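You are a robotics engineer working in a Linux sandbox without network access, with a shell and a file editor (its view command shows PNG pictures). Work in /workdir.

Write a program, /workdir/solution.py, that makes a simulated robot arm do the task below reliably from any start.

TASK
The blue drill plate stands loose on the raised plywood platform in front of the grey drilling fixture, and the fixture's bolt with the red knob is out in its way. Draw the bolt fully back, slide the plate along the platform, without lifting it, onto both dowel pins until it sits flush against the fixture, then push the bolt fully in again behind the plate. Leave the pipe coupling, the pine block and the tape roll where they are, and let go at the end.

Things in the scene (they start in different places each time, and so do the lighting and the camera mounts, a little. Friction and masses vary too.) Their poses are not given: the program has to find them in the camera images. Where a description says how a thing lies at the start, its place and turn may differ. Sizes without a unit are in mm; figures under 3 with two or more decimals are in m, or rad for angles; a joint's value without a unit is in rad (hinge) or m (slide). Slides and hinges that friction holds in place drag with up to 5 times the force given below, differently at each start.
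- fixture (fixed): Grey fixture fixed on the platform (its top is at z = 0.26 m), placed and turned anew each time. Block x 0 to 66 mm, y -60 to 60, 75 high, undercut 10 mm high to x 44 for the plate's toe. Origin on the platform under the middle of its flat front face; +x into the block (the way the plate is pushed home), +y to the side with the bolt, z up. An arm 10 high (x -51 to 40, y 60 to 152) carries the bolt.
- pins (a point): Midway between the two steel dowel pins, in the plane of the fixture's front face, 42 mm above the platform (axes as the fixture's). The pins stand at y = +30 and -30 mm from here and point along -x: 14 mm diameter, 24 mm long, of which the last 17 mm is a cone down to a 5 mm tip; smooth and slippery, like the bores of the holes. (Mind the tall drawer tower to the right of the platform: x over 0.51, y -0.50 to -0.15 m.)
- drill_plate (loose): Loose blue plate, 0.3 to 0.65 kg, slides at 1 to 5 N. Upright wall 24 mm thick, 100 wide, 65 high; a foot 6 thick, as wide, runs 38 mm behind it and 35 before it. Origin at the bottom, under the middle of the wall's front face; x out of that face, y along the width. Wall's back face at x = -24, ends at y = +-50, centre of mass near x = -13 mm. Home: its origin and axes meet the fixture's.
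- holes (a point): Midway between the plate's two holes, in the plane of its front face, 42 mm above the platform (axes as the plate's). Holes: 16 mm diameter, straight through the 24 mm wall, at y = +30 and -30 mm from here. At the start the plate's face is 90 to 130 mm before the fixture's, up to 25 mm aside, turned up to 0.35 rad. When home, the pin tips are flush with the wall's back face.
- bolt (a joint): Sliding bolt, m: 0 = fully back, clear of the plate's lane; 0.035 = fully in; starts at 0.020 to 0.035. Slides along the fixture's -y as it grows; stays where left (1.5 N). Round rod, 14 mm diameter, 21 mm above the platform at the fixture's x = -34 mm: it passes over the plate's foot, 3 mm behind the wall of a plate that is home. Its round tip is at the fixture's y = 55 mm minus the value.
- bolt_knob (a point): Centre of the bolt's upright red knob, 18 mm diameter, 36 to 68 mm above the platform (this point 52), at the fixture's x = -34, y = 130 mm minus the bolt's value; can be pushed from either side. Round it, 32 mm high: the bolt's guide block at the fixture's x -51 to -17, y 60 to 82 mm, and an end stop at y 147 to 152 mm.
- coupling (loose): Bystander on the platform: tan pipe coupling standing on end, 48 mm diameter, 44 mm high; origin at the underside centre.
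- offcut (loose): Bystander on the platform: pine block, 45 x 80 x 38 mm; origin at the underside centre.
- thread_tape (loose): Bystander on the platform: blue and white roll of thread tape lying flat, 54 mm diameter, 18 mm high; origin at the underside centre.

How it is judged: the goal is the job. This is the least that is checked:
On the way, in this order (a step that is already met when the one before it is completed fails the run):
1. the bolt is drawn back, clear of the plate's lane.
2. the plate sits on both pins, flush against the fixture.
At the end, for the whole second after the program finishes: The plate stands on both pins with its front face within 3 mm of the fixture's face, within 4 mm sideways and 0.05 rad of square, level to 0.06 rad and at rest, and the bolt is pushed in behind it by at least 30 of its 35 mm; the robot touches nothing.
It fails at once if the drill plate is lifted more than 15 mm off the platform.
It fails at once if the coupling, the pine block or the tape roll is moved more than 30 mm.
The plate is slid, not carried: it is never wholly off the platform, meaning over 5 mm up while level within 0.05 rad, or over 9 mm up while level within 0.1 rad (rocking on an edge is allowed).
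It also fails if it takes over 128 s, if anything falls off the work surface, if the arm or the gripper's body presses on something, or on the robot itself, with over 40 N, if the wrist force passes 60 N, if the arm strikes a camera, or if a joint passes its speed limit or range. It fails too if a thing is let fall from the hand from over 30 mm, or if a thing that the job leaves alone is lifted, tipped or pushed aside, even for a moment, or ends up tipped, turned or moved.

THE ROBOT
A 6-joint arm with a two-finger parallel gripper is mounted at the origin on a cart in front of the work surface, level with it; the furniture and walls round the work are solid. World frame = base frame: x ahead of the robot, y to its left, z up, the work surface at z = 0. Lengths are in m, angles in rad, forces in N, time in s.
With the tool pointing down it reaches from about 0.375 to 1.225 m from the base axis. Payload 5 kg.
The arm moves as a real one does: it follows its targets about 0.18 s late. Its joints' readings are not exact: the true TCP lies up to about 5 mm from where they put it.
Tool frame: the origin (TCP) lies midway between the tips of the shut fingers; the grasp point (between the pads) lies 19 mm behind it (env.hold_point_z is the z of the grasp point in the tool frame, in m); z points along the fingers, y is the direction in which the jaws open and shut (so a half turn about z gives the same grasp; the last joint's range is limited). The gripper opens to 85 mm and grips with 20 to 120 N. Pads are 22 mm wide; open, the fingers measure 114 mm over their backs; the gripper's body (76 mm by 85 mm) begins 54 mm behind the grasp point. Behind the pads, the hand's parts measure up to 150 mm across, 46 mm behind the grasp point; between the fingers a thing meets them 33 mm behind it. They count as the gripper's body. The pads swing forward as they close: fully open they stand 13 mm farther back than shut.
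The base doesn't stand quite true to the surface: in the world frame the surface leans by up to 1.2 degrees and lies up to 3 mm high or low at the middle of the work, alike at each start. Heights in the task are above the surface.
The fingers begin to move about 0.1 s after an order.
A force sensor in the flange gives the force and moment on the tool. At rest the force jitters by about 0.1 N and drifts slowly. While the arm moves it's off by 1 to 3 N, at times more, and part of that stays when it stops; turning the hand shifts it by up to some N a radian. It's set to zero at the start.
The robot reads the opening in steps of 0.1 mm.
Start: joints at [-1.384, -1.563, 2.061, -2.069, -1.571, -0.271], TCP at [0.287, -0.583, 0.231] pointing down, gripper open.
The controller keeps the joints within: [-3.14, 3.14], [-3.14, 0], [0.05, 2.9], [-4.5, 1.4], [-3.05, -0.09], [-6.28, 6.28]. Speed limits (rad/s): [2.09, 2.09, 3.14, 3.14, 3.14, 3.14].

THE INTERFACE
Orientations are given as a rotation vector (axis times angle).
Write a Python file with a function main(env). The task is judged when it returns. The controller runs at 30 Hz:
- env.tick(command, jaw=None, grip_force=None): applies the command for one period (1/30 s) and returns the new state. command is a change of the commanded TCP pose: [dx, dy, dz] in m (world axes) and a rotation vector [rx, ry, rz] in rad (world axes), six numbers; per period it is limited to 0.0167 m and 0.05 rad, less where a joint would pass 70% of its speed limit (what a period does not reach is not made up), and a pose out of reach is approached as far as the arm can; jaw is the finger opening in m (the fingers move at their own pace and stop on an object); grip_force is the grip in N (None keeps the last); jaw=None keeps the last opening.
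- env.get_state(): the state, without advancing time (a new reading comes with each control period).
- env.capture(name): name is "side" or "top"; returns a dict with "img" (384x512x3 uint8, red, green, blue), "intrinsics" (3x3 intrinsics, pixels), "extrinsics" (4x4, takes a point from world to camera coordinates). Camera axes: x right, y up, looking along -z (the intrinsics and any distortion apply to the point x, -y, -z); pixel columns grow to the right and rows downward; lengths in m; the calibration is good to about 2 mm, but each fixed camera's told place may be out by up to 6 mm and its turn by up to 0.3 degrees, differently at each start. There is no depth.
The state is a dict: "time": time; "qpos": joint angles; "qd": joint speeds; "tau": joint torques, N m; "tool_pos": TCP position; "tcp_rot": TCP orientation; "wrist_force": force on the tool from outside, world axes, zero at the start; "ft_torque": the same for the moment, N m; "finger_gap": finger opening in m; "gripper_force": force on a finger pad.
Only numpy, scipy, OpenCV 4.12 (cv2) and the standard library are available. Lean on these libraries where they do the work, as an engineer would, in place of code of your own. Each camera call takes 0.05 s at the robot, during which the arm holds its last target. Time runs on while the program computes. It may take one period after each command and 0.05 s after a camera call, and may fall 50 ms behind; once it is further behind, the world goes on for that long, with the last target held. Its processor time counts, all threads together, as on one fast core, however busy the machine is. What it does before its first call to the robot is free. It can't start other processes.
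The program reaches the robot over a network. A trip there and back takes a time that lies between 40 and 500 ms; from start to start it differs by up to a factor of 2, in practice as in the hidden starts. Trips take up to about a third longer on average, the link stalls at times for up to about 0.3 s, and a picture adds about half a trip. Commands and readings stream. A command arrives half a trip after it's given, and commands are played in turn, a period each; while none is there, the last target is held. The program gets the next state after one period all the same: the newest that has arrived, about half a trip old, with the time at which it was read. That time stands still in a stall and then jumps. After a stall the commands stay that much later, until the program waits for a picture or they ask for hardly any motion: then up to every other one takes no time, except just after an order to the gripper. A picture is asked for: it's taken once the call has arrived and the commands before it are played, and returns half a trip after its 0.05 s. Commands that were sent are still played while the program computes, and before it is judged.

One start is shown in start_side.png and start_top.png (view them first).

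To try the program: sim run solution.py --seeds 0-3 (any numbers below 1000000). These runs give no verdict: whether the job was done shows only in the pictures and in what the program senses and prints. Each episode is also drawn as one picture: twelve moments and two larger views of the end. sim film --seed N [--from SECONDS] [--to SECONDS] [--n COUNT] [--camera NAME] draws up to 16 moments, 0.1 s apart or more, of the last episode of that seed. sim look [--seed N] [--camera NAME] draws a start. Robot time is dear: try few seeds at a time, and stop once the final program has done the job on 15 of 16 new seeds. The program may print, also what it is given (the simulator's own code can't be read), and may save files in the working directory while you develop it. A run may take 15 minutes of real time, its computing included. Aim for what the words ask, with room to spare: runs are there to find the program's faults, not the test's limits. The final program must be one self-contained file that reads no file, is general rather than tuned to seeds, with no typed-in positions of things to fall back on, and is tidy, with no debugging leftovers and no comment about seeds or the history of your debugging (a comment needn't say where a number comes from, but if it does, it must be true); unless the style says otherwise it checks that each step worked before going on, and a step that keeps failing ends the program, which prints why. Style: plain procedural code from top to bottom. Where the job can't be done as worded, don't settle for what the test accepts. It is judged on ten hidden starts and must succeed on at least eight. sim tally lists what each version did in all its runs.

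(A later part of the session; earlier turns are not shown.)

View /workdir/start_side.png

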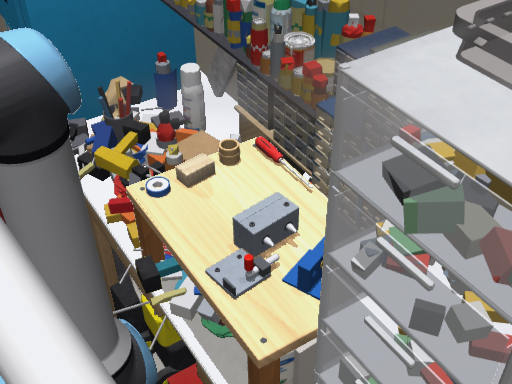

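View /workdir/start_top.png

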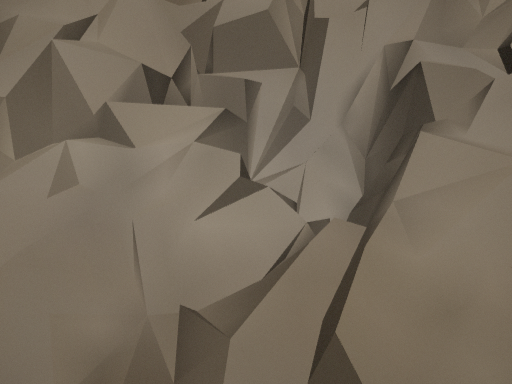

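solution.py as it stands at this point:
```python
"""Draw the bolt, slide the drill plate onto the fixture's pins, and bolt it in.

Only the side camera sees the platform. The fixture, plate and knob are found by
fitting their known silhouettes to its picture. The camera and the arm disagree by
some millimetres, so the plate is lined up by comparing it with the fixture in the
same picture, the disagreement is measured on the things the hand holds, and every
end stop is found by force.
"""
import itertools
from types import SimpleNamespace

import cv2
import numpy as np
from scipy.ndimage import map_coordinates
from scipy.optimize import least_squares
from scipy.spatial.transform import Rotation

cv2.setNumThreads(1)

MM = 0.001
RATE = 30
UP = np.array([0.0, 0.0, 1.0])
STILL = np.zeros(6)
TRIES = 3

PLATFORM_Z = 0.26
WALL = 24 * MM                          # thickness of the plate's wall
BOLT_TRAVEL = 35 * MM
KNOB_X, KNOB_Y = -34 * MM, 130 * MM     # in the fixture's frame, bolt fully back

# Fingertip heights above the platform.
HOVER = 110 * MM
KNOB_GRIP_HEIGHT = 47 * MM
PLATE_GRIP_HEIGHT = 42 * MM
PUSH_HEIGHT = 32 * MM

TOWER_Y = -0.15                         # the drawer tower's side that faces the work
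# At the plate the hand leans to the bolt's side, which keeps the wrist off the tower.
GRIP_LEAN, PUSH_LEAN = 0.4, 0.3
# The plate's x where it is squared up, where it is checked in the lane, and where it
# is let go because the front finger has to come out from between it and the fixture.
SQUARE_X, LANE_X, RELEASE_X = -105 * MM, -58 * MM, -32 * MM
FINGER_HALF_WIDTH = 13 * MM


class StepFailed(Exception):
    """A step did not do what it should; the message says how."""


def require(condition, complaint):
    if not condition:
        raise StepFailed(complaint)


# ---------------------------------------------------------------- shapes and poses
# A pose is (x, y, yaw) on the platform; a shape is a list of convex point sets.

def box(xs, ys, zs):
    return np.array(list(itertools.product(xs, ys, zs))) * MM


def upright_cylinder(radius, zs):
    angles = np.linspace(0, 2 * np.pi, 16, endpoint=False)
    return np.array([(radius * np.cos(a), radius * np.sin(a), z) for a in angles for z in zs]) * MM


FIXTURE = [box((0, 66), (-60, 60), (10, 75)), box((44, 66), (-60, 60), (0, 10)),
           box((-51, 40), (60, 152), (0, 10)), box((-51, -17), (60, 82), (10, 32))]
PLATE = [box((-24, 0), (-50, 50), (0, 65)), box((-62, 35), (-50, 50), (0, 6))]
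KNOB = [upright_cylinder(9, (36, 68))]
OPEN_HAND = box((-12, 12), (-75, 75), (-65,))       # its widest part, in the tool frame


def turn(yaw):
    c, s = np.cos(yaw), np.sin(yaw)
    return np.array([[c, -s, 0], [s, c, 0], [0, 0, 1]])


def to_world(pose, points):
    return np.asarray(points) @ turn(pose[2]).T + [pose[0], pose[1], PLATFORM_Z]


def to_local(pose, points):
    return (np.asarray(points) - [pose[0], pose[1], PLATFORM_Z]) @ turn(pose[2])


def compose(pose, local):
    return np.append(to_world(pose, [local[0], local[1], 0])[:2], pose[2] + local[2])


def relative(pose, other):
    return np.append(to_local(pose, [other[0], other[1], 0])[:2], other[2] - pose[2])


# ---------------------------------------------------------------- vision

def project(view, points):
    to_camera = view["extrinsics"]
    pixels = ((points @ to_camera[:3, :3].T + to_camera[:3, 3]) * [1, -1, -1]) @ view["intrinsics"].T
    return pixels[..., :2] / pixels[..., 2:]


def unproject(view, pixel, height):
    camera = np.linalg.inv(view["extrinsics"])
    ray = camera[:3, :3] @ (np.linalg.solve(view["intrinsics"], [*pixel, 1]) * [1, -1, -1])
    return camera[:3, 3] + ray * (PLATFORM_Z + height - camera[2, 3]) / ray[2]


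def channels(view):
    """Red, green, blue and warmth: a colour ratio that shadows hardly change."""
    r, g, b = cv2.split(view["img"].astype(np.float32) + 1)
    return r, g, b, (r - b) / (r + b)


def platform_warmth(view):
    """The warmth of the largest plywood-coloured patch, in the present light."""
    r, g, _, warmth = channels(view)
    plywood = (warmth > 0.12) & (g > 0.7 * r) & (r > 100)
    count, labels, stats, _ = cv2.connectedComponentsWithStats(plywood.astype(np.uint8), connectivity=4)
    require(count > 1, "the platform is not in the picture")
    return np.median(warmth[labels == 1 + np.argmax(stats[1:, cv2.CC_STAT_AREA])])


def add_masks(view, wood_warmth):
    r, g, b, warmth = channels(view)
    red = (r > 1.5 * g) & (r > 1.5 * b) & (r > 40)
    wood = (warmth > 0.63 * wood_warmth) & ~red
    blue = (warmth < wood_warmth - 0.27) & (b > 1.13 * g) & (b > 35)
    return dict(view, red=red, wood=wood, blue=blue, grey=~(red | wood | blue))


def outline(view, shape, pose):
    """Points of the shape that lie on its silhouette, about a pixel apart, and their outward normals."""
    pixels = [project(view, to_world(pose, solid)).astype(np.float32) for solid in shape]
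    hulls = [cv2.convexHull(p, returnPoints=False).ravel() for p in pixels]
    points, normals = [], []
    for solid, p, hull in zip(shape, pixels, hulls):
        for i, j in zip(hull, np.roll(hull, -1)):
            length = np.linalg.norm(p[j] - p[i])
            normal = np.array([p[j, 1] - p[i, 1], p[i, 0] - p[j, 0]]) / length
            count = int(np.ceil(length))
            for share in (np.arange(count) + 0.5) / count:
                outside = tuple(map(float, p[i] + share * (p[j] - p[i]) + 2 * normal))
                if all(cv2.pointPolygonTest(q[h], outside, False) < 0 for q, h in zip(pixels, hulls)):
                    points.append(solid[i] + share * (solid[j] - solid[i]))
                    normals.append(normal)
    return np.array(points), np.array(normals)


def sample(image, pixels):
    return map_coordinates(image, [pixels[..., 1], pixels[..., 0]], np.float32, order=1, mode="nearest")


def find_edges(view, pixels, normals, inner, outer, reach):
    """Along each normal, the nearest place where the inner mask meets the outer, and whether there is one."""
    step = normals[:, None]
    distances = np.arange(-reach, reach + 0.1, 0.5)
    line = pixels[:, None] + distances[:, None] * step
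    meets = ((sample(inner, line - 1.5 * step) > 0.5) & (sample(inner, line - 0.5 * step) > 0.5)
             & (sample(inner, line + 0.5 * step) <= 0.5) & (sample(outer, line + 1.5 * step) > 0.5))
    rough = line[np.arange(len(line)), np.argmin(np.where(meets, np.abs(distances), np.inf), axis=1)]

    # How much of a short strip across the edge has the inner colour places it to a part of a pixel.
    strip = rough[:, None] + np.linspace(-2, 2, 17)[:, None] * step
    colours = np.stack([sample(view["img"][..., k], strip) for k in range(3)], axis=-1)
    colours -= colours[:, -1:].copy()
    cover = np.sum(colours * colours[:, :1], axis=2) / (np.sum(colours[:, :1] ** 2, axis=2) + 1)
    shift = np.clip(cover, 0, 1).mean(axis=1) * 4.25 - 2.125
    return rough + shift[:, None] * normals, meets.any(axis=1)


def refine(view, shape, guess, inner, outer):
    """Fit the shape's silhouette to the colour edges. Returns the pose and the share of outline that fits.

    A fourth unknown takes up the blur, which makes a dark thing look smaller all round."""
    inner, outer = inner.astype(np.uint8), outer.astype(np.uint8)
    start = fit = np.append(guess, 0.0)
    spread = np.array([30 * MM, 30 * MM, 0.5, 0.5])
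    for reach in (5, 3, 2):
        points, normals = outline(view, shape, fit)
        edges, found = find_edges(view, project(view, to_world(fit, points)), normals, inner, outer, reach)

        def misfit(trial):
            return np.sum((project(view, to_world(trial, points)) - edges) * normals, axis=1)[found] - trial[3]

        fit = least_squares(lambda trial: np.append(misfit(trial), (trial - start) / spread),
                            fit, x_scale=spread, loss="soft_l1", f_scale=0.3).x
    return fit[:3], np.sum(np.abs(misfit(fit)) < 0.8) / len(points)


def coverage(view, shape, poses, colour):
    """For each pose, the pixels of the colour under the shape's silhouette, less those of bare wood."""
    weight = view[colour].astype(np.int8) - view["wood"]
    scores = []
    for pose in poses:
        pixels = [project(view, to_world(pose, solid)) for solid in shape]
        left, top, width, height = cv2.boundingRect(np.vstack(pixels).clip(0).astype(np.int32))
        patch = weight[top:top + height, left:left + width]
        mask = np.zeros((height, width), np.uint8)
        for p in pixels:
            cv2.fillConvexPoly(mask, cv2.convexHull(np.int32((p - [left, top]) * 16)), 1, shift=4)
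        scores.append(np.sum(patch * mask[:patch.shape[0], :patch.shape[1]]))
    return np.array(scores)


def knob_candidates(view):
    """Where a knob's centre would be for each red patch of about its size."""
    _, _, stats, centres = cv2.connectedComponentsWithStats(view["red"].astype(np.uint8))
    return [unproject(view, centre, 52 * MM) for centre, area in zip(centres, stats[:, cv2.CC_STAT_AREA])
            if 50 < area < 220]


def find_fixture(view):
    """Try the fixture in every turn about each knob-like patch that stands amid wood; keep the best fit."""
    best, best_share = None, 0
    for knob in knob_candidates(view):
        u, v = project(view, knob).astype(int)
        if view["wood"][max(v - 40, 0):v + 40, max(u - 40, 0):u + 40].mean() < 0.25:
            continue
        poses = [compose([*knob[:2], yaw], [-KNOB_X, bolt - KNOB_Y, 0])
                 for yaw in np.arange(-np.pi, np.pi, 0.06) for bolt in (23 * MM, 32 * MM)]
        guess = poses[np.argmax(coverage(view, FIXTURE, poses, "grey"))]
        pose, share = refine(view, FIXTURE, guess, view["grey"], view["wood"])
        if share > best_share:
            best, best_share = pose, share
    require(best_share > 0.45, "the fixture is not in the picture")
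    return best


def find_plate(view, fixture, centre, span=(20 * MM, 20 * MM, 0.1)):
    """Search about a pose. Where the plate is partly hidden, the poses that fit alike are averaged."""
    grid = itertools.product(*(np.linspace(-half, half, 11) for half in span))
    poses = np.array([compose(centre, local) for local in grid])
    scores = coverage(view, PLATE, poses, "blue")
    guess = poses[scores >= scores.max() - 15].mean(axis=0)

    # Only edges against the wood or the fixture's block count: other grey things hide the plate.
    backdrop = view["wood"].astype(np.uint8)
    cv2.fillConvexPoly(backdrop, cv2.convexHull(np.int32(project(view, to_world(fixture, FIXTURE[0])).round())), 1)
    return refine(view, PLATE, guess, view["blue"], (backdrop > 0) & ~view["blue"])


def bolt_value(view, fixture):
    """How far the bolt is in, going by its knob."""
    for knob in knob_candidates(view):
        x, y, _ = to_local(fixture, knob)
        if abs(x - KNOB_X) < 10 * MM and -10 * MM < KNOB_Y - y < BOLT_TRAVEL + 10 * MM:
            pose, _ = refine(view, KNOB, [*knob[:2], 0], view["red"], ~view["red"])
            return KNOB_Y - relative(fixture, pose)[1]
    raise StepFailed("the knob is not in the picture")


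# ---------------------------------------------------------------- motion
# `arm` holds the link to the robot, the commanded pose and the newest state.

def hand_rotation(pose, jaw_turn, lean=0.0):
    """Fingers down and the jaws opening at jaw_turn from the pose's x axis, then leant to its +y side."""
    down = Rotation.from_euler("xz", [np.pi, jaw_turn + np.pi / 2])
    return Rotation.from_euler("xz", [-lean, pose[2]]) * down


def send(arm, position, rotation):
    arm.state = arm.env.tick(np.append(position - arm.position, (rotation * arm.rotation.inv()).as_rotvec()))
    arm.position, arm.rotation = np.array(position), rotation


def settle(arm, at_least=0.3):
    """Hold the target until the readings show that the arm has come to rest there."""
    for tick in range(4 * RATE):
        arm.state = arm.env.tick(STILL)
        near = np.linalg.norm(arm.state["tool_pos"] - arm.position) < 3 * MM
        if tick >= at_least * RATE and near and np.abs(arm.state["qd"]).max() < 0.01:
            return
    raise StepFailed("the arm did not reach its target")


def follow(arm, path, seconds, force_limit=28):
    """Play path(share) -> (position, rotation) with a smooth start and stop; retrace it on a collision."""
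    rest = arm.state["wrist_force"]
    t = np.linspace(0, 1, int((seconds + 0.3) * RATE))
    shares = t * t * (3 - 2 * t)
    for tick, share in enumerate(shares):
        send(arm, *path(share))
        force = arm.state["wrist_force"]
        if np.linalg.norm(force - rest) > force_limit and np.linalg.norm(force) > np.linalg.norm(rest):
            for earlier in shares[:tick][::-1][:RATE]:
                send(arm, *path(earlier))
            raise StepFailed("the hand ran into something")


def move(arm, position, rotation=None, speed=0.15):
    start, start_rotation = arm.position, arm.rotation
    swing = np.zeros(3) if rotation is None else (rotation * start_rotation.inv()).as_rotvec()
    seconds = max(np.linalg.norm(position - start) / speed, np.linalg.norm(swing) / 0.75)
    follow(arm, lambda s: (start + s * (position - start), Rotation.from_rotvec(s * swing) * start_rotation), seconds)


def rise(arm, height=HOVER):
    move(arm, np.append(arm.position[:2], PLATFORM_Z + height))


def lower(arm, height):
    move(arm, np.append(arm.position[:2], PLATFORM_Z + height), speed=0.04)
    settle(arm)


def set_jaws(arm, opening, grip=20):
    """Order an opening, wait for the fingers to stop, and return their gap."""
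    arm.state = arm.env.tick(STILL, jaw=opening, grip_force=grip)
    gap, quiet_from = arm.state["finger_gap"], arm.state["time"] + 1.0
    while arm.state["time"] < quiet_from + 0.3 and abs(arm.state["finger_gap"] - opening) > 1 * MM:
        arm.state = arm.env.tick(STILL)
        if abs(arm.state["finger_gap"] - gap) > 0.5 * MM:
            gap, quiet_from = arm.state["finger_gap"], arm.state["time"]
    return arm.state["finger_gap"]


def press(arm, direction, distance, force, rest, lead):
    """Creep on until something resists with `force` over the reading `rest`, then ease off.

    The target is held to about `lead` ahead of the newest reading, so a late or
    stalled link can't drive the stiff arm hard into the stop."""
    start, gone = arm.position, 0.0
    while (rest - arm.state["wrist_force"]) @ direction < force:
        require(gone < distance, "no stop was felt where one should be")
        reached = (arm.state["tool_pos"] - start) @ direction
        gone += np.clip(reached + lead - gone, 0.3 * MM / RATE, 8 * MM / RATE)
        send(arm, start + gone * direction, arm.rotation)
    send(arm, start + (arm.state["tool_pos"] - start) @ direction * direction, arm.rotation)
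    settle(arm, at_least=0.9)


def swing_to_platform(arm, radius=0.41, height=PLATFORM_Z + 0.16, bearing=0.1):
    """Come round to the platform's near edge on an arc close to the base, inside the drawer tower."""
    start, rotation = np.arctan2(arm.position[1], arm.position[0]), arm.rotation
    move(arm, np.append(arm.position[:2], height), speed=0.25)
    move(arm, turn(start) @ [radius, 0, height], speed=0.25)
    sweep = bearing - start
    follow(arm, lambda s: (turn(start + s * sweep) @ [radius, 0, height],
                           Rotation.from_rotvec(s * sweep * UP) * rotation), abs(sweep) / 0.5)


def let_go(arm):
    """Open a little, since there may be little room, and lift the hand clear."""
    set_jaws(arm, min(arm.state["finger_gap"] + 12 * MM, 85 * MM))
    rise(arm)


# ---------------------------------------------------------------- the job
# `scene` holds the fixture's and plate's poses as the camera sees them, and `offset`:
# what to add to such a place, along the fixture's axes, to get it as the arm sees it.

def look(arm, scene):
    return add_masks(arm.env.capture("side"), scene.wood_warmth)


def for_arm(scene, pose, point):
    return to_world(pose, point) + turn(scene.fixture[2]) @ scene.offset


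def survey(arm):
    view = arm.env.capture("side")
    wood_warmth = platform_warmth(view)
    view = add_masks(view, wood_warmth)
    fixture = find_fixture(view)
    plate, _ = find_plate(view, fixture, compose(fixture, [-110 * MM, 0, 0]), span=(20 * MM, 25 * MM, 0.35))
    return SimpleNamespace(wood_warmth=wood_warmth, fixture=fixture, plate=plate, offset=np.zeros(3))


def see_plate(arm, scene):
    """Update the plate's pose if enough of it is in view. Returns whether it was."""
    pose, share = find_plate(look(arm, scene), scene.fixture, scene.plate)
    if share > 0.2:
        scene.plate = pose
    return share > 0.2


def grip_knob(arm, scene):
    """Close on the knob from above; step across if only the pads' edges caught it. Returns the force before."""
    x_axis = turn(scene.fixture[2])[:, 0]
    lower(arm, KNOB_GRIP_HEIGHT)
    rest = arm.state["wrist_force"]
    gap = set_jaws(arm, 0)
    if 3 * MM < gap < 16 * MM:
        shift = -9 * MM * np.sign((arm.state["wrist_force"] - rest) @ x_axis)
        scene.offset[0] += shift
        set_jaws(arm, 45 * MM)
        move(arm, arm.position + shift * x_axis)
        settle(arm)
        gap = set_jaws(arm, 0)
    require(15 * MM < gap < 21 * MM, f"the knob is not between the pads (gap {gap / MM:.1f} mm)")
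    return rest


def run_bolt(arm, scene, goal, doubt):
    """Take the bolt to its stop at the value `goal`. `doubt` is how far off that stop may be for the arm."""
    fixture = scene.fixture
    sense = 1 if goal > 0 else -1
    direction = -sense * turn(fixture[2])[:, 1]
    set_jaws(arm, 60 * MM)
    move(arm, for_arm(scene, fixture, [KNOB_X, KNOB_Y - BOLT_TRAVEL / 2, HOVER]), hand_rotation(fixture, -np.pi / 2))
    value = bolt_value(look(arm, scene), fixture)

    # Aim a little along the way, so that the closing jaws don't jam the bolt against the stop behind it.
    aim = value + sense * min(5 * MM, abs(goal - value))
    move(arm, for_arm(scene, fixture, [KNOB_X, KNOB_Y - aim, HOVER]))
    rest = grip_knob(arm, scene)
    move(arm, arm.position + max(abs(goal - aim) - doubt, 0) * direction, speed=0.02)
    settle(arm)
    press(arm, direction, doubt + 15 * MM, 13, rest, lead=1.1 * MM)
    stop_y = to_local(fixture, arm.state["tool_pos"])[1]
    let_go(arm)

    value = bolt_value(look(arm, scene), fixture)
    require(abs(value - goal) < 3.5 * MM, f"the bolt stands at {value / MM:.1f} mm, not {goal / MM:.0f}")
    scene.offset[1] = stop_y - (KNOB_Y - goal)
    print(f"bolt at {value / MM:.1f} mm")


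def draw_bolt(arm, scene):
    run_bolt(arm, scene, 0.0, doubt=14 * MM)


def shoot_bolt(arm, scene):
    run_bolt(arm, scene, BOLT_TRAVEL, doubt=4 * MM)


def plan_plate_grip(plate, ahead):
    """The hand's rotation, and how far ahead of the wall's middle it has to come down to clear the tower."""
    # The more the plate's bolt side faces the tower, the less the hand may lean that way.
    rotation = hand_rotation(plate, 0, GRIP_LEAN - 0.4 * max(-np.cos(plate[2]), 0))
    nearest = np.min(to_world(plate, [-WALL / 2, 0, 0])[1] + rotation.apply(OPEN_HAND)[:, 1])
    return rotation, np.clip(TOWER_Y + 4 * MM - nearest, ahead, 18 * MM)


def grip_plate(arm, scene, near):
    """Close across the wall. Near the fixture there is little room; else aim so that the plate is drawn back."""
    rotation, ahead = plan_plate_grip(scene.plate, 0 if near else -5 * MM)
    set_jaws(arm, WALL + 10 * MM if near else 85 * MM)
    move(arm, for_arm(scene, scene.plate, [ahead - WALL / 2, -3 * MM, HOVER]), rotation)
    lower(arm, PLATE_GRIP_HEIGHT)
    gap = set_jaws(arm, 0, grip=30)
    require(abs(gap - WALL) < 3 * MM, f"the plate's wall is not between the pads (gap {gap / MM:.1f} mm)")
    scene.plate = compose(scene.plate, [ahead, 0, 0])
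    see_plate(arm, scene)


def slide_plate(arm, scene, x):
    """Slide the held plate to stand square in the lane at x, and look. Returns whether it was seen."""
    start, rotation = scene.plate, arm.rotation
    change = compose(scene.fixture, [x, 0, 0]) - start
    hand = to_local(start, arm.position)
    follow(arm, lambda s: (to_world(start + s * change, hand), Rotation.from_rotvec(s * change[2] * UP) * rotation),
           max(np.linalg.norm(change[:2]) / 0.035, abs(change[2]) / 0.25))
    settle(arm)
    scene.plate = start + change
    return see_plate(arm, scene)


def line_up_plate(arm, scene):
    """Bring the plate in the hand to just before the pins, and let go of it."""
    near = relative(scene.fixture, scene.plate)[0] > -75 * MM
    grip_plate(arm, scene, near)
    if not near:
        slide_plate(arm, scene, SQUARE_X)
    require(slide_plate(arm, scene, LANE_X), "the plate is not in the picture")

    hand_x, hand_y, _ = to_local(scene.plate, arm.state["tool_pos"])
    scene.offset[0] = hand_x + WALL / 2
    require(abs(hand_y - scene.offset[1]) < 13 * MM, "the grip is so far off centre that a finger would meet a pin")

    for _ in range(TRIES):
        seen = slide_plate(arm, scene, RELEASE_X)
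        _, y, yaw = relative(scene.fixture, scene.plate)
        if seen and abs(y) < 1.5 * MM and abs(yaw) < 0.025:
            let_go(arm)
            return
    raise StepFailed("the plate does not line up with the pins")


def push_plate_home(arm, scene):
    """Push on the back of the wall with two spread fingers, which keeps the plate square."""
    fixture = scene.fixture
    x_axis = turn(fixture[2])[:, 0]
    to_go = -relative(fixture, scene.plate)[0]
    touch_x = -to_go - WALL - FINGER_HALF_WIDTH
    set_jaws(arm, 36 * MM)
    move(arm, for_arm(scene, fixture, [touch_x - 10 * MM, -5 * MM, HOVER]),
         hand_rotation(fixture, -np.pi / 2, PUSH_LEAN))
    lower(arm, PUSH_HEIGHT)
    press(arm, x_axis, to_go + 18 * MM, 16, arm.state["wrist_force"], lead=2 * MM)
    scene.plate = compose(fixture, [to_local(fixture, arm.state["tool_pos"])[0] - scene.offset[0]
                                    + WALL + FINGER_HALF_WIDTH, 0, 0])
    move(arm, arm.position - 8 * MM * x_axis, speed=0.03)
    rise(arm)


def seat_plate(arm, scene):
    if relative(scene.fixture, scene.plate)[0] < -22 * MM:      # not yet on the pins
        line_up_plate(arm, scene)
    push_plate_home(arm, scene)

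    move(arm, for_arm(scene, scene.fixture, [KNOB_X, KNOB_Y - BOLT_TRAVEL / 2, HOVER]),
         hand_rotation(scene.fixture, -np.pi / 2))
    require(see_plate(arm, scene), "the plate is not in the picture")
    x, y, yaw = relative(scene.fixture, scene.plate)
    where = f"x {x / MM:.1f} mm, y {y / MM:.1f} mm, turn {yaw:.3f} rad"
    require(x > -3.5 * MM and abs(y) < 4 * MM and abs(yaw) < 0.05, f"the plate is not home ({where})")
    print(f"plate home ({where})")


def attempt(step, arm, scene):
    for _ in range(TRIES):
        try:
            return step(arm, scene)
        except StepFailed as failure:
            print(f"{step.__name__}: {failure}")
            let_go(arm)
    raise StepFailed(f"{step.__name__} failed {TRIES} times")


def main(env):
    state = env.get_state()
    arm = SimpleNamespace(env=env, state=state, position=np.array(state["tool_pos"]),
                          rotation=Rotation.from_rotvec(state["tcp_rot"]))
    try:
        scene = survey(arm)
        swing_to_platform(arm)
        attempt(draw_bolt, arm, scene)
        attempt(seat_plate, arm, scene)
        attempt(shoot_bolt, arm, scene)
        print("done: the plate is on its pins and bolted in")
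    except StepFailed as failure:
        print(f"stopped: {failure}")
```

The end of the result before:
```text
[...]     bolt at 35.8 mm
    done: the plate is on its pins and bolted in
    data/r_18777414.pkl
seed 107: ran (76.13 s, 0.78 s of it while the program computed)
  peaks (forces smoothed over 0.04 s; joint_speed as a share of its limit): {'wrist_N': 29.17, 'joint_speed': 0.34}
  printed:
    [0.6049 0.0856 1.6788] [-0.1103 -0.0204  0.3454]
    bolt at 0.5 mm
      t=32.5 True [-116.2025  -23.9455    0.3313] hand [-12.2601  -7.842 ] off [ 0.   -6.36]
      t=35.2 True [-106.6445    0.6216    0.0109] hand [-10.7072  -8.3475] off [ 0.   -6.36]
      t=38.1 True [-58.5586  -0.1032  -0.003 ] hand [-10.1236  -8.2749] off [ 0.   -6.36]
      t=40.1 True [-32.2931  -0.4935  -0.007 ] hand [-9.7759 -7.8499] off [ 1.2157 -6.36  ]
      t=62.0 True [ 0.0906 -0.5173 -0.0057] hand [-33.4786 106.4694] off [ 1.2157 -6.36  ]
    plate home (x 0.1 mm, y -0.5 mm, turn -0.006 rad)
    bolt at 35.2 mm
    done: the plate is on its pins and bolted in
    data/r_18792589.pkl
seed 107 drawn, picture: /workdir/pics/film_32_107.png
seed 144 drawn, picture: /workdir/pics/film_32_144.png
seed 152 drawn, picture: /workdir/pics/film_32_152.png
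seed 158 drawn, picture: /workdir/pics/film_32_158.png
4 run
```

```bash
cd /workdir; python3 - <<'E'
s=open('solution.py').read()
def rep(a,b):
    global s
    assert s.count(a)==1,a
    s=s.replace(a,b)
rep('''def grip_plate(arm, scene, near):
    """Close across the wall. Near the fixture there is little room; else aim so that the plate is drawn back."""
    rotation, ahead = plan_plate_grip(scene.plate, 0 if near else -5 * MM)
    set_jaws(arm, WALL + 10 * MM if near else 85 * MM)
''','''def grip_plate(arm, scene, distance):
    """Close across the wall, `distance` before the fixture. Given room, aim so that the plate is drawn back."""
    rotation, ahead = plan_plate_grip(scene.plate, -5 * MM if distance > NEAR else 0)
    set_jaws(arm, np.clip(WALL + 2 * (distance - 25 * MM), WALL + 10 * MM, 85 * MM))
''')
rep('''    near = relative(scene.fixture, scene.plate)[0] > -75 * MM
    grip_plate(arm, scene, near)
    if not near:
        slide_plate(arm, scene, SQUARE_X)
''','''    distance = -relative(scene.fixture, scene.plate)[0]
    grip_plate(arm, scene, distance)
    if distance > NEAR:
        # Square up with the toe still short of the fixture's arm, and the hand short of the tower.
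        tower_limit = TOWER_Y + 75 * MM + WALL / 2 - scene.fixture[1]
        slide_plate(arm, scene, np.clip(tower_limit, -105 * MM, -92 * MM))
''')
rep('''# The plate's x where it is squared up, where it is checked in the lane, and where it
# is let go because the front finger has to come out from between it and the fixture.
SQUARE_X, LANE_X, RELEASE_X = -105 * MM, -58 * MM, -32 * MM
''','''
NEAR = 75 * MM                          # a plate nearer the fixture than this is already in the lane
LANE_X = -58 * MM                       # where the held plate is checked on its way
RELEASE_X = -32 * MM                    # where it is let go, while the front finger can still come out
''')
open('solution.py','w').write(s)
E
cat solution.py wrap.txt > dev.py; cat >> dev.py <<'E'
_s2=survey
def survey(arm):
    s=_s2(arm); s.offset[0]=-6.5e-3; return s
_push=push_plate_home; _n=[0]
_lg=let_go
def let_go(arm):
    if _n[0]==0 and abs(arm.state['finger_gap']-WALL)<3e-3:
        _n[0]=1; move(arm,arm.position+[0.008,0,0],speed=.02); settle(arm); print('fault injected')
    _lg(arm)
E
sim run dev.py --seeds 1
cat > ev.py <<'E'
import pickle,sys,numpy as np
from scipy.ndimage import median_filter
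for f in sys.argv[1:]:
    log,_=pickle.load(open(f,'rb')); t=np.array([s['time'] for s,c in log]);F=np.array([s['wrist_force'] for s,c in log])
    d=np.linalg.norm(F-median_filter(F,(301,1)),axis=1); i=np.where(d>10)[0]
    print(f,[('%.0fs'%t[g[0]],int(d[g].max())) for g in np.split(i,np.where(np.diff(i)>20)[0]+1) if len(g)])
E
python3 ev.py $(ls -t data/r_* | head -5)
```

```text
seed 1: ran (108.15 s, 0.6 s of it while the program computed)
  peaks (forces smoothed over 0.04 s; joint_speed as a share of its limit): {'wrist_N': 27.12, 'joint_speed': 0.34}
  printed:
    [0.5972 0.1617 1.7567] [-0.1171 -0.0043 -0.0621]
    bolt at 1.3 mm
      t=34.0 True [-128.2534   -4.8652   -0.0814] hand [-3.2436 -3.6088] off [ 2.5    -1.9351]
      t=36.0 True [-105.3588    0.3491   -0.0027] hand [-2.8742 -3.9656] off [ 2.5    -1.9351]
      t=38.8 True [-58.0478  -0.7169  -0.0001] hand [-2.8259 -3.2491] off [ 2.5    -1.9351]
      t=40.9 True [-32.1823  -0.3968   0.0018] hand [-2.6486 -2.8477] off [ 8.4814 -1.9351]
    fault injected
      t=58.6 True [-25.805   -9.2869  -0.0554] hand [ -6.3562 119.6835] off [ 8.4814 -1.9351]
    seat_plate: the plate is not home (x -25.8 mm, y -9.3 mm, turn -0.055 rad)
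      t=66.1 True [-26.3079  -9.7225  -0.0651] hand [-2.9076 -4.0277] off [ 8.4814 -1.9351]
      t=68.4 True [-57.2918   0.9682  -0.002 ] hand [-3.6058 -5.003 ] off [ 8.4814 -1.9351]
      t=70.5 True [-32.4758  -0.3736   0.0037] hand [-3.1468 -4.6179] off [ 8.6859 -1.9351]
      t=93.5 True [ 0.6247 -1.0124  0.0027] hand [-25.6334 111.6479] off [ 8.6859 -1.9351]
    plate home (x 0.6 mm, y -1.0 mm, turn 0.003 rad)
    bolt at 36.3 mm
    done: the plate is on its pins and bolted in
    data/r_19140060.pkl
seed 1 drawn, picture: /workdir/pics/film_33_1.png
1 run
data/r_19140060.pkl [('24s', 23), ('55s', 20), ('66s', 15), ('90s', 24), ('104s', 21)]
data/r_18809599.pkl [('29s', 16), ('67s', 22), ('82s', 19)]
data/r_18792589.pkl [('22s', 14), ('58s', 20), ('72s', 24)]
data/r_18778168.pkl [('26s', 17), ('62s', 22), ('76s', 21)]
data/r_18777414.pkl [('31s', 13), ('66s', 21), ('81s', 20), ('82s', 10)]
```

```bash
cd /workdir; sed -n '1,50p;245,500p' solution.py; sim run solution.py --seeds 1000-1007
```

```text
"""Draw the bolt, slide the drill plate onto the fixture's pins, and bolt it in.

Only the side camera sees the platform. The fixture, plate and knob are found by
fitting their known silhouettes to its picture. The camera and the arm disagree by
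some millimetres, so the plate is lined up by comparing it with the fixture in the
same picture, the disagreement is measured on the things the hand holds, and every
end stop is found by force.
"""
import itertools
from types import SimpleNamespace

import cv2
import numpy as np
from scipy.ndimage import map_coordinates
from scipy.optimize import least_squares
from scipy.spatial.transform import Rotation

cv2.setNumThreads(1)

MM = 0.001
RATE = 30
UP = np.array([0.0, 0.0, 1.0])
STILL = np.zeros(6)
TRIES = 3

PLATFORM_Z = 0.26
WALL = 24 * MM                          # thickness of the plate's wall
BOLT_TRAVEL = 35 * MM
KNOB_X, KNOB_Y = -34 * MM, 130 * MM     # in the fixture's frame, bolt fully back

# Fingertip heights above the platform.
HOVER = 110 * MM
KNOB_GRIP_HEIGHT = 47 * MM
PLATE_GRIP_HEIGHT = 42 * MM
PUSH_HEIGHT = 32 * MM

TOWER_Y = -0.15                         # the drawer tower's side that faces the work
# At the plate the hand leans to the bolt's side, which keeps the wrist off the tower.
GRIP_LEAN, PUSH_LEAN = 0.4, 0.3

NEAR = 75 * MM                          # a plate nearer the fixture than this is already in the lane
LANE_X = -58 * MM                       # where the held plate is checked on its way
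RELEASE_X = -32 * MM                    # where it is let go, while the front finger can still come out
FINGER_HALF_WIDTH = 13 * MM


class StepFailed(Exception):
    """A step did not do what it should; the message says how."""


    """How far the bolt is in, going by its knob."""
    for knob in knob_candidates(view):
        x, y, _ = to_local(fixture, knob)
        if abs(x - KNOB_X) < 10 * MM and -10 * MM < KNOB_Y - y < BOLT_TRAVEL + 10 * MM:
            pose, _ = refine(view, KNOB, [*knob[:2], 0], view["red"], ~view["red"])
            return KNOB_Y - relative(fixture, pose)[1]
    raise StepFailed("the knob is not in the picture")


# ---------------------------------------------------------------- motion
# `arm` holds the link to the robot, the commanded pose and the newest state.

def hand_rotation(pose, jaw_turn, lean=0.0):
    """Fingers down and the jaws opening at jaw_turn from the pose's x axis, then leant to its +y side."""
    down = Rotation.from_euler("xz", [np.pi, jaw_turn + np.pi / 2])
    return Rotation.from_euler("xz", [-lean, pose[2]]) * down


def send(arm, position, rotation):
    arm.state = arm.env.tick(np.append(position - arm.position, (rotation * arm.rotation.inv()).as_rotvec()))
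    arm.position, arm.rotation = np.array(position), rotation


def settle(arm, at_least=0.3):
    """Hold the target until the readings show that the arm has come to rest there."""
    for tick in range(4 * RATE):
        arm.state = arm.env.tick(STILL)
        near = np.linalg.norm(arm.state["tool_pos"] - arm.position) < 3 * MM
        if tick >= at_least * RATE and near and np.abs(arm.state["qd"]).max() < 0.01:
            return
    raise StepFailed("the arm did not reach its target")


def follow(arm, path, seconds, force_limit=28):
    """Play path(share) -> (position, rotation) with a smooth start and stop; retrace it on a collision."""
    rest = arm.state["wrist_force"]
    t = np.linspace(0, 1, int((seconds + 0.3) * RATE))
    shares = t * t * (3 - 2 * t)
    for tick, share in enumerate(shares):
        send(arm, *path(share))
        force = arm.state["wrist_force"]
        if np.linalg.norm(force - rest) > force_limit and np.linalg.norm(force) > np.linalg.norm(rest):
            for earlier in shares[:tick][::-1][:RATE]:
                send(arm, *path(earlier))
            raise StepFailed("the hand ran into something")


def move(arm, position, rotation=None, speed=0.15):
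    start, start_rotation = arm.position, arm.rotation
    swing = np.zeros(3) if rotation is None else (rotation * start_rotation.inv()).as_rotvec()
    seconds = max(np.linalg.norm(position - start) / speed, np.linalg.norm(swing) / 0.75)
    follow(arm, lambda s: (start + s * (position - start), Rotation.from_rotvec(s * swing) * start_rotation), seconds)


def rise(arm, height=HOVER):
    move(arm, np.append(arm.position[:2], PLATFORM_Z + height))


def lower(arm, height):
    move(arm, np.append(arm.position[:2], PLATFORM_Z + height), speed=0.04)
    settle(arm)


def set_jaws(arm, opening, grip=20):
    """Order an opening, wait for the fingers to stop, and return their gap."""
    arm.state = arm.env.tick(STILL, jaw=opening, grip_force=grip)
    gap, quiet_from = arm.state["finger_gap"], arm.state["time"] + 1.0
    while arm.state["time"] < quiet_from + 0.3 and abs(arm.state["finger_gap"] - opening) > 1 * MM:
        arm.state = arm.env.tick(STILL)
        if abs(arm.state["finger_gap"] - gap) > 0.5 * MM:
            gap, quiet_from = arm.state["finger_gap"], arm.state["time"]
    return arm.state["finger_gap"]


def press(arm, direction, distance, force, rest, lead):
    """Creep on until something resists with `force` over the reading `rest`, then ease off.

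    The target is held to about `lead` ahead of the newest reading, so a late or
    stalled link can't drive the stiff arm hard into the stop."""
    start, gone = arm.position, 0.0
    while (rest - arm.state["wrist_force"]) @ direction < force:
        require(gone < distance, "no stop was felt where one should be")
        reached = (arm.state["tool_pos"] - start) @ direction
        gone += np.clip(reached + lead - gone, 0.3 * MM / RATE, 8 * MM / RATE)
        send(arm, start + gone * direction, arm.rotation)
    send(arm, start + (arm.state["tool_pos"] - start) @ direction * direction, arm.rotation)
    settle(arm, at_least=0.9)


def swing_to_platform(arm, radius=0.41, height=PLATFORM_Z + 0.16, bearing=0.1):
    """Come round to the platform's near edge on an arc close to the base, inside the drawer tower."""
    start, rotation = np.arctan2(arm.position[1], arm.position[0]), arm.rotation
    move(arm, np.append(arm.position[:2], height), speed=0.25)
    move(arm, turn(start) @ [radius, 0, height], speed=0.25)
    sweep = bearing - start
    follow(arm, lambda s: (turn(start + s * sweep) @ [radius, 0, height],
                           Rotation.from_rotvec(s * sweep * UP) * rotation), abs(sweep) / 0.5)


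def let_go(arm):
    """Open a little, since there may be little room, and lift the hand clear."""
    set_jaws(arm, min(arm.state["finger_gap"] + 12 * MM, 85 * MM))
    rise(arm)


# ---------------------------------------------------------------- the job
# `scene` holds the fixture's and plate's poses as the camera sees them, and `offset`:
# what to add to such a place, along the fixture's axes, to get it as the arm sees it.

def look(arm, scene):
    return add_masks(arm.env.capture("side"), scene.wood_warmth)


def for_arm(scene, pose, point):
    return to_world(pose, point) + turn(scene.fixture[2]) @ scene.offset


def survey(arm):
    view = arm.env.capture("side")
    wood_warmth = platform_warmth(view)
    view = add_masks(view, wood_warmth)
    fixture = find_fixture(view)
    plate, _ = find_plate(view, fixture, compose(fixture, [-110 * MM, 0, 0]), span=(20 * MM, 25 * MM, 0.35))
    return SimpleNamespace(wood_warmth=wood_warmth, fixture=fixture, plate=plate, offset=np.zeros(3))


def see_plate(arm, scene):
    """Update the plate's pose if enough of it is in view. Returns whether it was."""
    pose, share = find_plate(look(arm, scene), scene.fixture, scene.plate)
    if share > 0.2:
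        scene.plate = pose
    return share > 0.2


def grip_knob(arm, scene):
    """Close on the knob from above; step across if only the pads' edges caught it. Returns the force before."""
    x_axis = turn(scene.fixture[2])[:, 0]
    lower(arm, KNOB_GRIP_HEIGHT)
    rest = arm.state["wrist_force"]
    gap = set_jaws(arm, 0)
    if 3 * MM < gap < 16 * MM:
        shift = -9 * MM * np.sign((arm.state["wrist_force"] - rest) @ x_axis)
        scene.offset[0] += shift
        set_jaws(arm, 45 * MM)
        move(arm, arm.position + shift * x_axis)
        settle(arm)
        gap = set_jaws(arm, 0)
    require(15 * MM < gap < 21 * MM, f"the knob is not between the pads (gap {gap / MM:.1f} mm)")
    return rest


def run_bolt(arm, scene, goal, doubt):
    """Take the bolt to its stop at the value `goal`. `doubt` is how far off that stop may be for the arm."""
    fixture = scene.fixture
    sense = 1 if goal > 0 else -1
    direction = -sense * turn(fixture[2])[:, 1]
    set_jaws(arm, 60 * MM)
    move(arm, for_arm(scene, fixture, [KNOB_X, KNOB_Y - BOLT_TRAVEL / 2, HOVER]), hand_rotation(fixture, -np.pi / 2))
    value = bolt_value(look(arm, scene), fixture)

    # Aim a little along the way, so that the closing jaws don't jam the bolt against the stop behind it.
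    aim = value + sense * min(5 * MM, abs(goal - value))
    move(arm, for_arm(scene, fixture, [KNOB_X, KNOB_Y - aim, HOVER]))
    rest = grip_knob(arm, scene)
    move(arm, arm.position + max(abs(goal - aim) - doubt, 0) * direction, speed=0.02)
    settle(arm)
    press(arm, direction, doubt + 15 * MM, 13, rest, lead=1.1 * MM)
    stop_y = to_local(fixture, arm.state["tool_pos"])[1]
    let_go(arm)

    value = bolt_value(look(arm, scene), fixture)
    require(abs(value - goal) < 3.5 * MM, f"the bolt stands at {value / MM:.1f} mm, not {goal / MM:.0f}")
    scene.offset[1] = stop_y - (KNOB_Y - goal)
    print(f"bolt at {value / MM:.1f} mm")


def draw_bolt(arm, scene):
    run_bolt(arm, scene, 0.0, doubt=14 * MM)


def shoot_bolt(arm, scene):
    run_bolt(arm, scene, BOLT_TRAVEL, doubt=4 * MM)


def plan_plate_grip(plate, ahead):
    """The hand's rotation, and how far ahead of the wall's middle it has to come down to clear the tower."""
    # The more the plate's bolt side faces the tower, the less the hand may lean that way.
    rotation = hand_rotation(plate, 0, GRIP_LEAN - 0.4 * max(-np.cos(plate[2]), 0))
    nearest = np.min(to_world(plate, [-WALL / 2, 0, 0])[1] + rotation.apply(OPEN_HAND)[:, 1])
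    return rotation, np.clip(TOWER_Y + 4 * MM - nearest, ahead, 18 * MM)


def grip_plate(arm, scene, distance):
    """Close across the wall, `distance` before the fixture. Given room, aim so that the plate is drawn back."""
    rotation, ahead = plan_plate_grip(scene.plate, -5 * MM if distance > NEAR else 0)
    set_jaws(arm, np.clip(WALL + 2 * (distance - 25 * MM), WALL + 10 * MM, 85 * MM))
    move(arm, for_arm(scene, scene.plate, [ahead - WALL / 2, -3 * MM, HOVER]), rotation)
    lower(arm, PLATE_GRIP_HEIGHT)
    gap = set_jaws(arm, 0, grip=30)
    require(abs(gap - WALL) < 3 * MM, f"the plate's wall is not between the pads (gap {gap / MM:.1f} mm)")
    scene.plate = compose(scene.plate, [ahead, 0, 0])
    see_plate(arm, scene)


def slide_plate(arm, scene, x):
    """Slide the held plate to stand square in the lane at x, and look. Returns whether it was seen."""
    start, rotation = scene.plate, arm.rotation
    change = compose(scene.fixture, [x, 0, 0]) - start
    hand = to_local(start, arm.position)
    follow(arm, lambda s: (to_world(start + s * change, hand), Rotation.from_rotvec(s * change[2] * UP) * rotation),
           max(np.linalg.norm(change[:2]) / 0.035, abs(change[2]) / 0.25))
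    settle(arm)
    scene.plate = start + change
    return see_plate(arm, scene)


def line_up_plate(arm, scene):
    """Bring the plate in the hand to just before the pins, and let go of it."""
    distance = -relative(scene.fixture, scene.plate)[0]
    grip_plate(arm, scene, distance)
    if distance > NEAR:
        # Square up with the toe still short of the fixture's arm, and the hand short of the tower.
        tower_limit = TOWER_Y + 75 * MM + WALL / 2 - scene.fixture[1]
        slide_plate(arm, scene, np.clip(tower_limit, -105 * MM, -92 * MM))
    require(slide_plate(arm, scene, LANE_X), "the plate is not in the picture")

    hand_x, hand_y, _ = to_local(scene.plate, arm.state["tool_pos"])
    scene.offset[0] = hand_x + WALL / 2
    require(abs(hand_y - scene.offset[1]) < 13 * MM, "the grip is so far off centre that a finger would meet a pin")

    for _ in range(TRIES):
        seen = slide_plate(arm, scene, RELEASE_X)
        _, y, yaw = relative(scene.fixture, scene.plate)
        if seen and abs(y) < 1.5 * MM and abs(yaw) < 0.025:
            let_go(arm)
            return
    raise StepFailed("the plate does not line up with the pins")


def push_plate_home(arm, scene):
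    """Push on the back of the wall with two spread fingers, which keeps the plate square."""
    fixture = scene.fixture
    x_axis = turn(fixture[2])[:, 0]
    to_go = -relative(fixture, scene.plate)[0]
    touch_x = -to_go - WALL - FINGER_HALF_WIDTH
    set_jaws(arm, 36 * MM)
    move(arm, for_arm(scene, fixture, [touch_x - 10 * MM, -5 * MM, HOVER]),
         hand_rotation(fixture, -np.pi / 2, PUSH_LEAN))
    lower(arm, PUSH_HEIGHT)
    press(arm, x_axis, to_go + 18 * MM, 16, arm.state["wrist_force"], lead=2 * MM)
    scene.plate = compose(fixture, [to_local(fixture, arm.state["tool_pos"])[0] - scene.offset[0]
                                    + WALL + FINGER_HALF_WIDTH, 0, 0])
    move(arm, arm.position - 8 * MM * x_axis, speed=0.03)
    rise(arm)


seed 1000: ran (76.88 s, 0.18 s of it while the program computed)
  peaks (forces smoothed over 0.04 s; joint_speed as a share of its limit): {'wrist_N': 28.18, 'joint_speed': 0.36}
  printed:
    bolt at 0.7 mm
    plate home (x -0.6 mm, y -1.1 mm, turn -0.013 rad)
    bolt at 35.5 mm
    done: the plate is on its pins and bolted in
seed 1001: ran (84.75 s, 0.42 s of it while the program computed)
  peaks (forces smoothed over 0.04 s; joint_speed as a share of its limit): {'wrist_N': 28.32, 'joint_speed': 0.33}
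  printed:
    bolt at 0.4 mm
    plate home (x -0.5 mm, y -0.8 mm, turn -0.006 rad)
    bolt at 35.4 mm
    done: the plate is on its pins and bolted in
seed 1002: ran (83.4 s, 0.38 s of it while the program computed)
  peaks (forces smoothed over 0.04 s; joint_speed as a share of its limit): {'wrist_N': 27.43, 'joint_speed': 0.33}
  printed:
    bolt at 0.6 mm
    plate home (x 0.0 mm, y -0.3 mm, turn -0.006 rad)
    bolt at 35.5 mm
    done: the plate is on its pins and bolted in
seed 1003: ran (87.28 s, 0.23 s of it while the program computed)
  peaks (forces smoothed over 0.04 s; joint_speed as a share of its limit): {'wrist_N': 27.63, 'joint_speed': 0.35}
  printed:
    bolt at 0.8 mm
    plate home (x -0.9 mm, y -0.7 mm, turn -0.009 rad)
    bolt at 35.6 mm
    done: the plate is on its pins and bolted in
seed 1004: ran (82.41 s, 0.53 s of it while the program computed)
  peaks (forces smoothed over 0.04 s; joint_speed as a share of its limit): {'wrist_N': 27.43, 'joint_speed': 0.35}
  printed:
    bolt at 1.5 mm
    plate home (x 0.9 mm, y -1.2 mm, turn -0.000 rad)
    bolt at 36.5 mm
    done: the plate is on its pins and bolted in
seed 1005: ran (75.94 s, 0.33 s of it while the program computed)
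  peaks (forces smoothed over 0.04 s; joint_speed as a share of its limit): {'wrist_N': 27.95, 'joint_speed': 0.34}
  printed:
    bolt at 0.7 mm
    plate home (x -0.2 mm, y -1.3 mm, turn -0.006 rad)
    bolt at 35.8 mm
    done: the plate is on its pins and bolted in
seed 1006: ran (79.38 s, 0.36 s of it while the program computed)
  peaks (forces smoothed over 0.04 s; joint_speed as a share of its limit): {'wrist_N': 27.35, 'joint_speed': 0.34}
  printed:
    bolt at 0.8 mm
    plate home (x -0.5 mm, y -1.0 mm, turn -0.014 rad)
    bolt at 35.4 mm
    done: the plate is on its pins and bolted in
seed 1007: ran (69.32 s, 0.4 s of it while the program computed)
  peaks (forces smoothed over 0.04 s; joint_speed as a share of its limit): {'wrist_N': 25.83, 'joint_speed': 0.34}
  printed:
    bolt at 0.8 mm
    plate home (x 0.3 mm, y -1.1 mm, turn -0.003 rad)
    bolt at 35.9 mm
    done: the plate is on its pins and bolted in
seed 1000 drawn, picture: /workdir/pics/film_41_1000.png
seed 1001 drawn, picture: /workdir/pics/film_41_1001.png
seed 1002 drawn, picture: /workdir/pics/film_41_1002.png
seed 1003 drawn, picture: /workdir/pics/film_41_1003.png
seed 1004 drawn, picture: /workdir/pics/film_41_1004.png
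seed 1005 drawn, picture: /workdir/pics/film_41_1005.png
seed 1006 drawn, picture: /workdir/pics/film_41_1006.png
seed 1007 drawn, picture: /workdir/pics/film_41_1007.png
8 run
```

```bash
cd /workdir; sim run solution.py --seeds 1008-1015 | grep -v drawn; sim tally; python3 - <<'E'
import cv2,glob,numpy as np
ims=[]
for s in range(1000,1016):
    i=cv2.imread(sorted(glob.glob(f'pics/film_*_{s}.png'))[-1])
    a=cv2.resize(i[:225,:300],(600,450),interpolation=cv2.INTER_CUBIC)[140:370,150:400]; b=i[675:,600:][140:370,150:400]
    ims.append(np.hstack([a,b]))
cv2.imwrite('pics/m.png',np.vstack([np.hstack(ims[r:r+4]) for r in range(0,16,4)]))
E
```

View /workdir/pics/m.png

```text
seed 1008: ran (81.28 s, 0.8 s of it while the program computed)
  peaks (forces smoothed over 0.04 s; joint_speed as a share of its limit): {'wrist_N': 31.66, 'joint_speed': 0.32}
  printed:
    bolt at 0.7 mm
    plate home (x -0.0 mm, y -0.6 mm, turn -0.002 rad)
    bolt at 35.7 mm
    done: the plate is on its pins and bolted in
seed 1009: ran (73.63 s, 0.68 s of it while the program computed)
  peaks (forces smoothed over 0.04 s; joint_speed as a share of its limit): {'wrist_N': 26.57, 'joint_speed': 0.34}
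  printed:
    bolt at 0.7 mm
    plate home (x -0.4 mm, y -0.8 mm, turn -0.012 rad)
    bolt at 35.4 mm
    done: the plate is on its pins and bolted in
seed 1010: ran (83.64 s, 0.54 s of it while the program computed)
  peaks (forces smoothed over 0.04 s; joint_speed as a share of its limit): {'wrist_N': 29.41, 'joint_speed': 0.33}
  printed:
    bolt at 0.1 mm
    plate home (x -0.1 mm, y -0.7 mm, turn -0.001 rad)
    bolt at 35.3 mm
    done: the plate is on its pins and bolted in
seed 1011: ran (86.48 s, 0.27 s of it while the program computed)
  peaks (forces smoothed over 0.04 s; joint_speed as a share of its limit): {'wrist_N': 29.95, 'joint_speed': 0.37}
  printed:
    bolt at 1.0 mm
    plate home (x -0.2 mm, y -1.1 mm, turn -0.009 rad)
    bolt at 35.7 mm
    done: the plate is on its pins and bolted in
seed 1012: ran (86.43 s, 0.72 s of it while the program computed)
  peaks (forces smoothed over 0.04 s; joint_speed as a share of its limit): {'wrist_N': 30.01, 'joint_speed': 0.33}
  printed:
    bolt at -0.8 mm
    plate home (x -1.9 mm, y -0.6 mm, turn -0.006 rad)
    bolt at 34.3 mm
    done: the plate is on its pins and bolted in
seed 1013: ran (83.78 s, 0.88 s of it while the program computed)
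  peaks (forces smoothed over 0.04 s; joint_speed as a share of its limit): {'wrist_N': 29.31, 'joint_speed': 0.33}
  printed:
    bolt at 1.5 mm
    plate home (x 0.2 mm, y -0.7 mm, turn -0.004 rad)
    bolt at 35.9 mm
    done: the plate is on its pins and bolted in
seed 1014: ran (84.84 s, 0.33 s of it while the program computed)
  peaks (forces smoothed over 0.04 s; joint_speed as a share of its limit): {'wrist_N': 28.02, 'joint_speed': 0.34}
  printed:
    bolt at 1.5 mm
    plate home (x -0.2 mm, y 0.2 mm, turn -0.008 rad)
    bolt at 35.4 mm
    done: the plate is on its pins and bolted in
seed 1015: ran (72.14 s, 0.32 s of it while the program computed)
  peaks (forces smoothed over 0.04 s; joint_speed as a share of its limit): {'wrist_N': 25.69, 'joint_speed': 0.37}
  printed:
    bolt at 1.5 mm
    plate home (x -0.2 mm, y -1.3 mm, turn -0.010 rad)
    bolt at 36.2 mm
    done: the plate is on its pins and bolted in
8 run
version 1, probe.py: 1 runs, on seeds 0; peak wrist force 1 N, highest fall 0 mm, largest shift of a thing to be left alone 1 mm
version 2, grab.py: 16 runs, on seeds 0-15; peak wrist force 0 N, highest fall 0 mm, largest shift of a thing to be left alone 1 mm
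version 3, dev.py: 1 runs, on seeds 1; peak wrist force 46 N, highest fall 0 mm, largest shift of a thing to be left alone 1 mm
version 4, dev.py: 4 runs, on seeds 2,4,6,10; peak wrist force 31 N, highest fall 0 mm, largest shift of a thing to be left alone 1 mm
version 5, dev.py: 6 runs, on seeds 4,115,124,137,144,159; peak wrist force 35 N, highest fall 0 mm, largest shift of a thing to be left alone 1 mm
version 6, dev.py: 4 runs, on seeds 107,144,152,158; peak wrist force 29 N, highest fall 0 mm, largest shift of a thing to be left alone 1 mm
version 7, dev.py: 1 runs, on seeds 1; peak wrist force 27 N, highest fall 0 mm, largest shift of a thing to be left alone 1 mm
version 8, solution.py as it stands: 16 runs, on seeds 1000-1015; peak wrist force 32 N, highest fall 0 mm, largest shift of a thing to be left alone 1 mm
```

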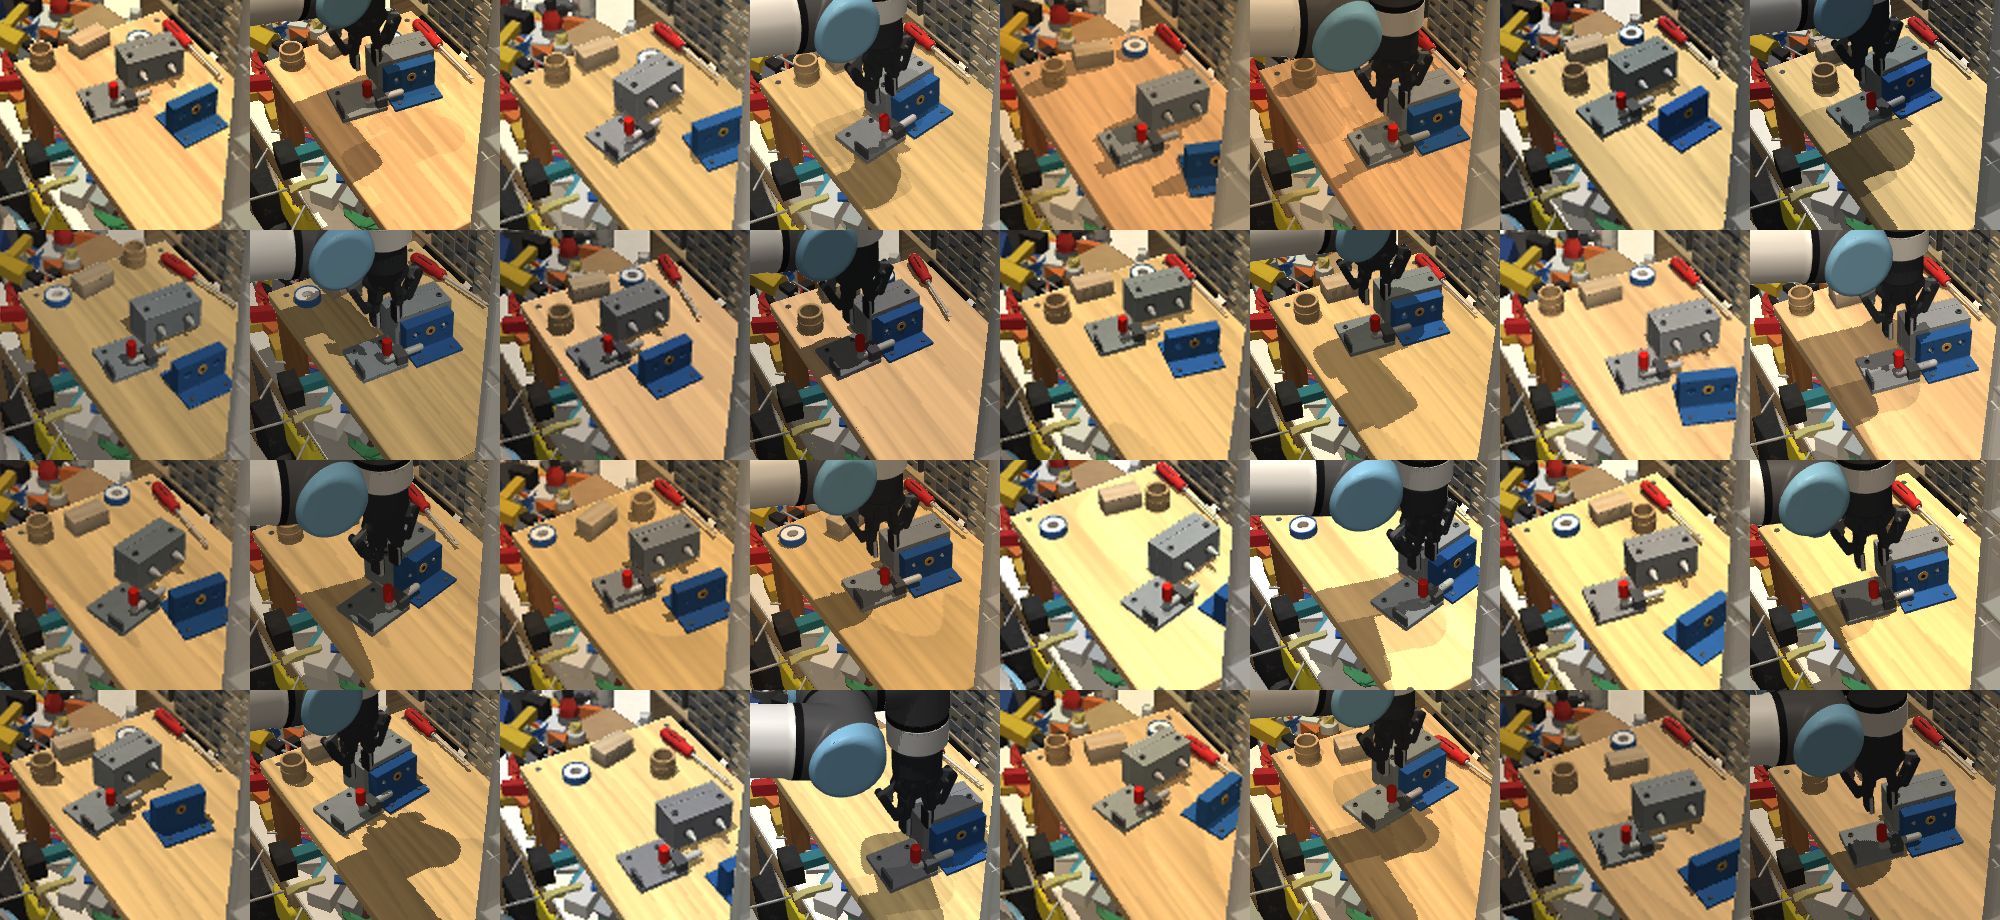

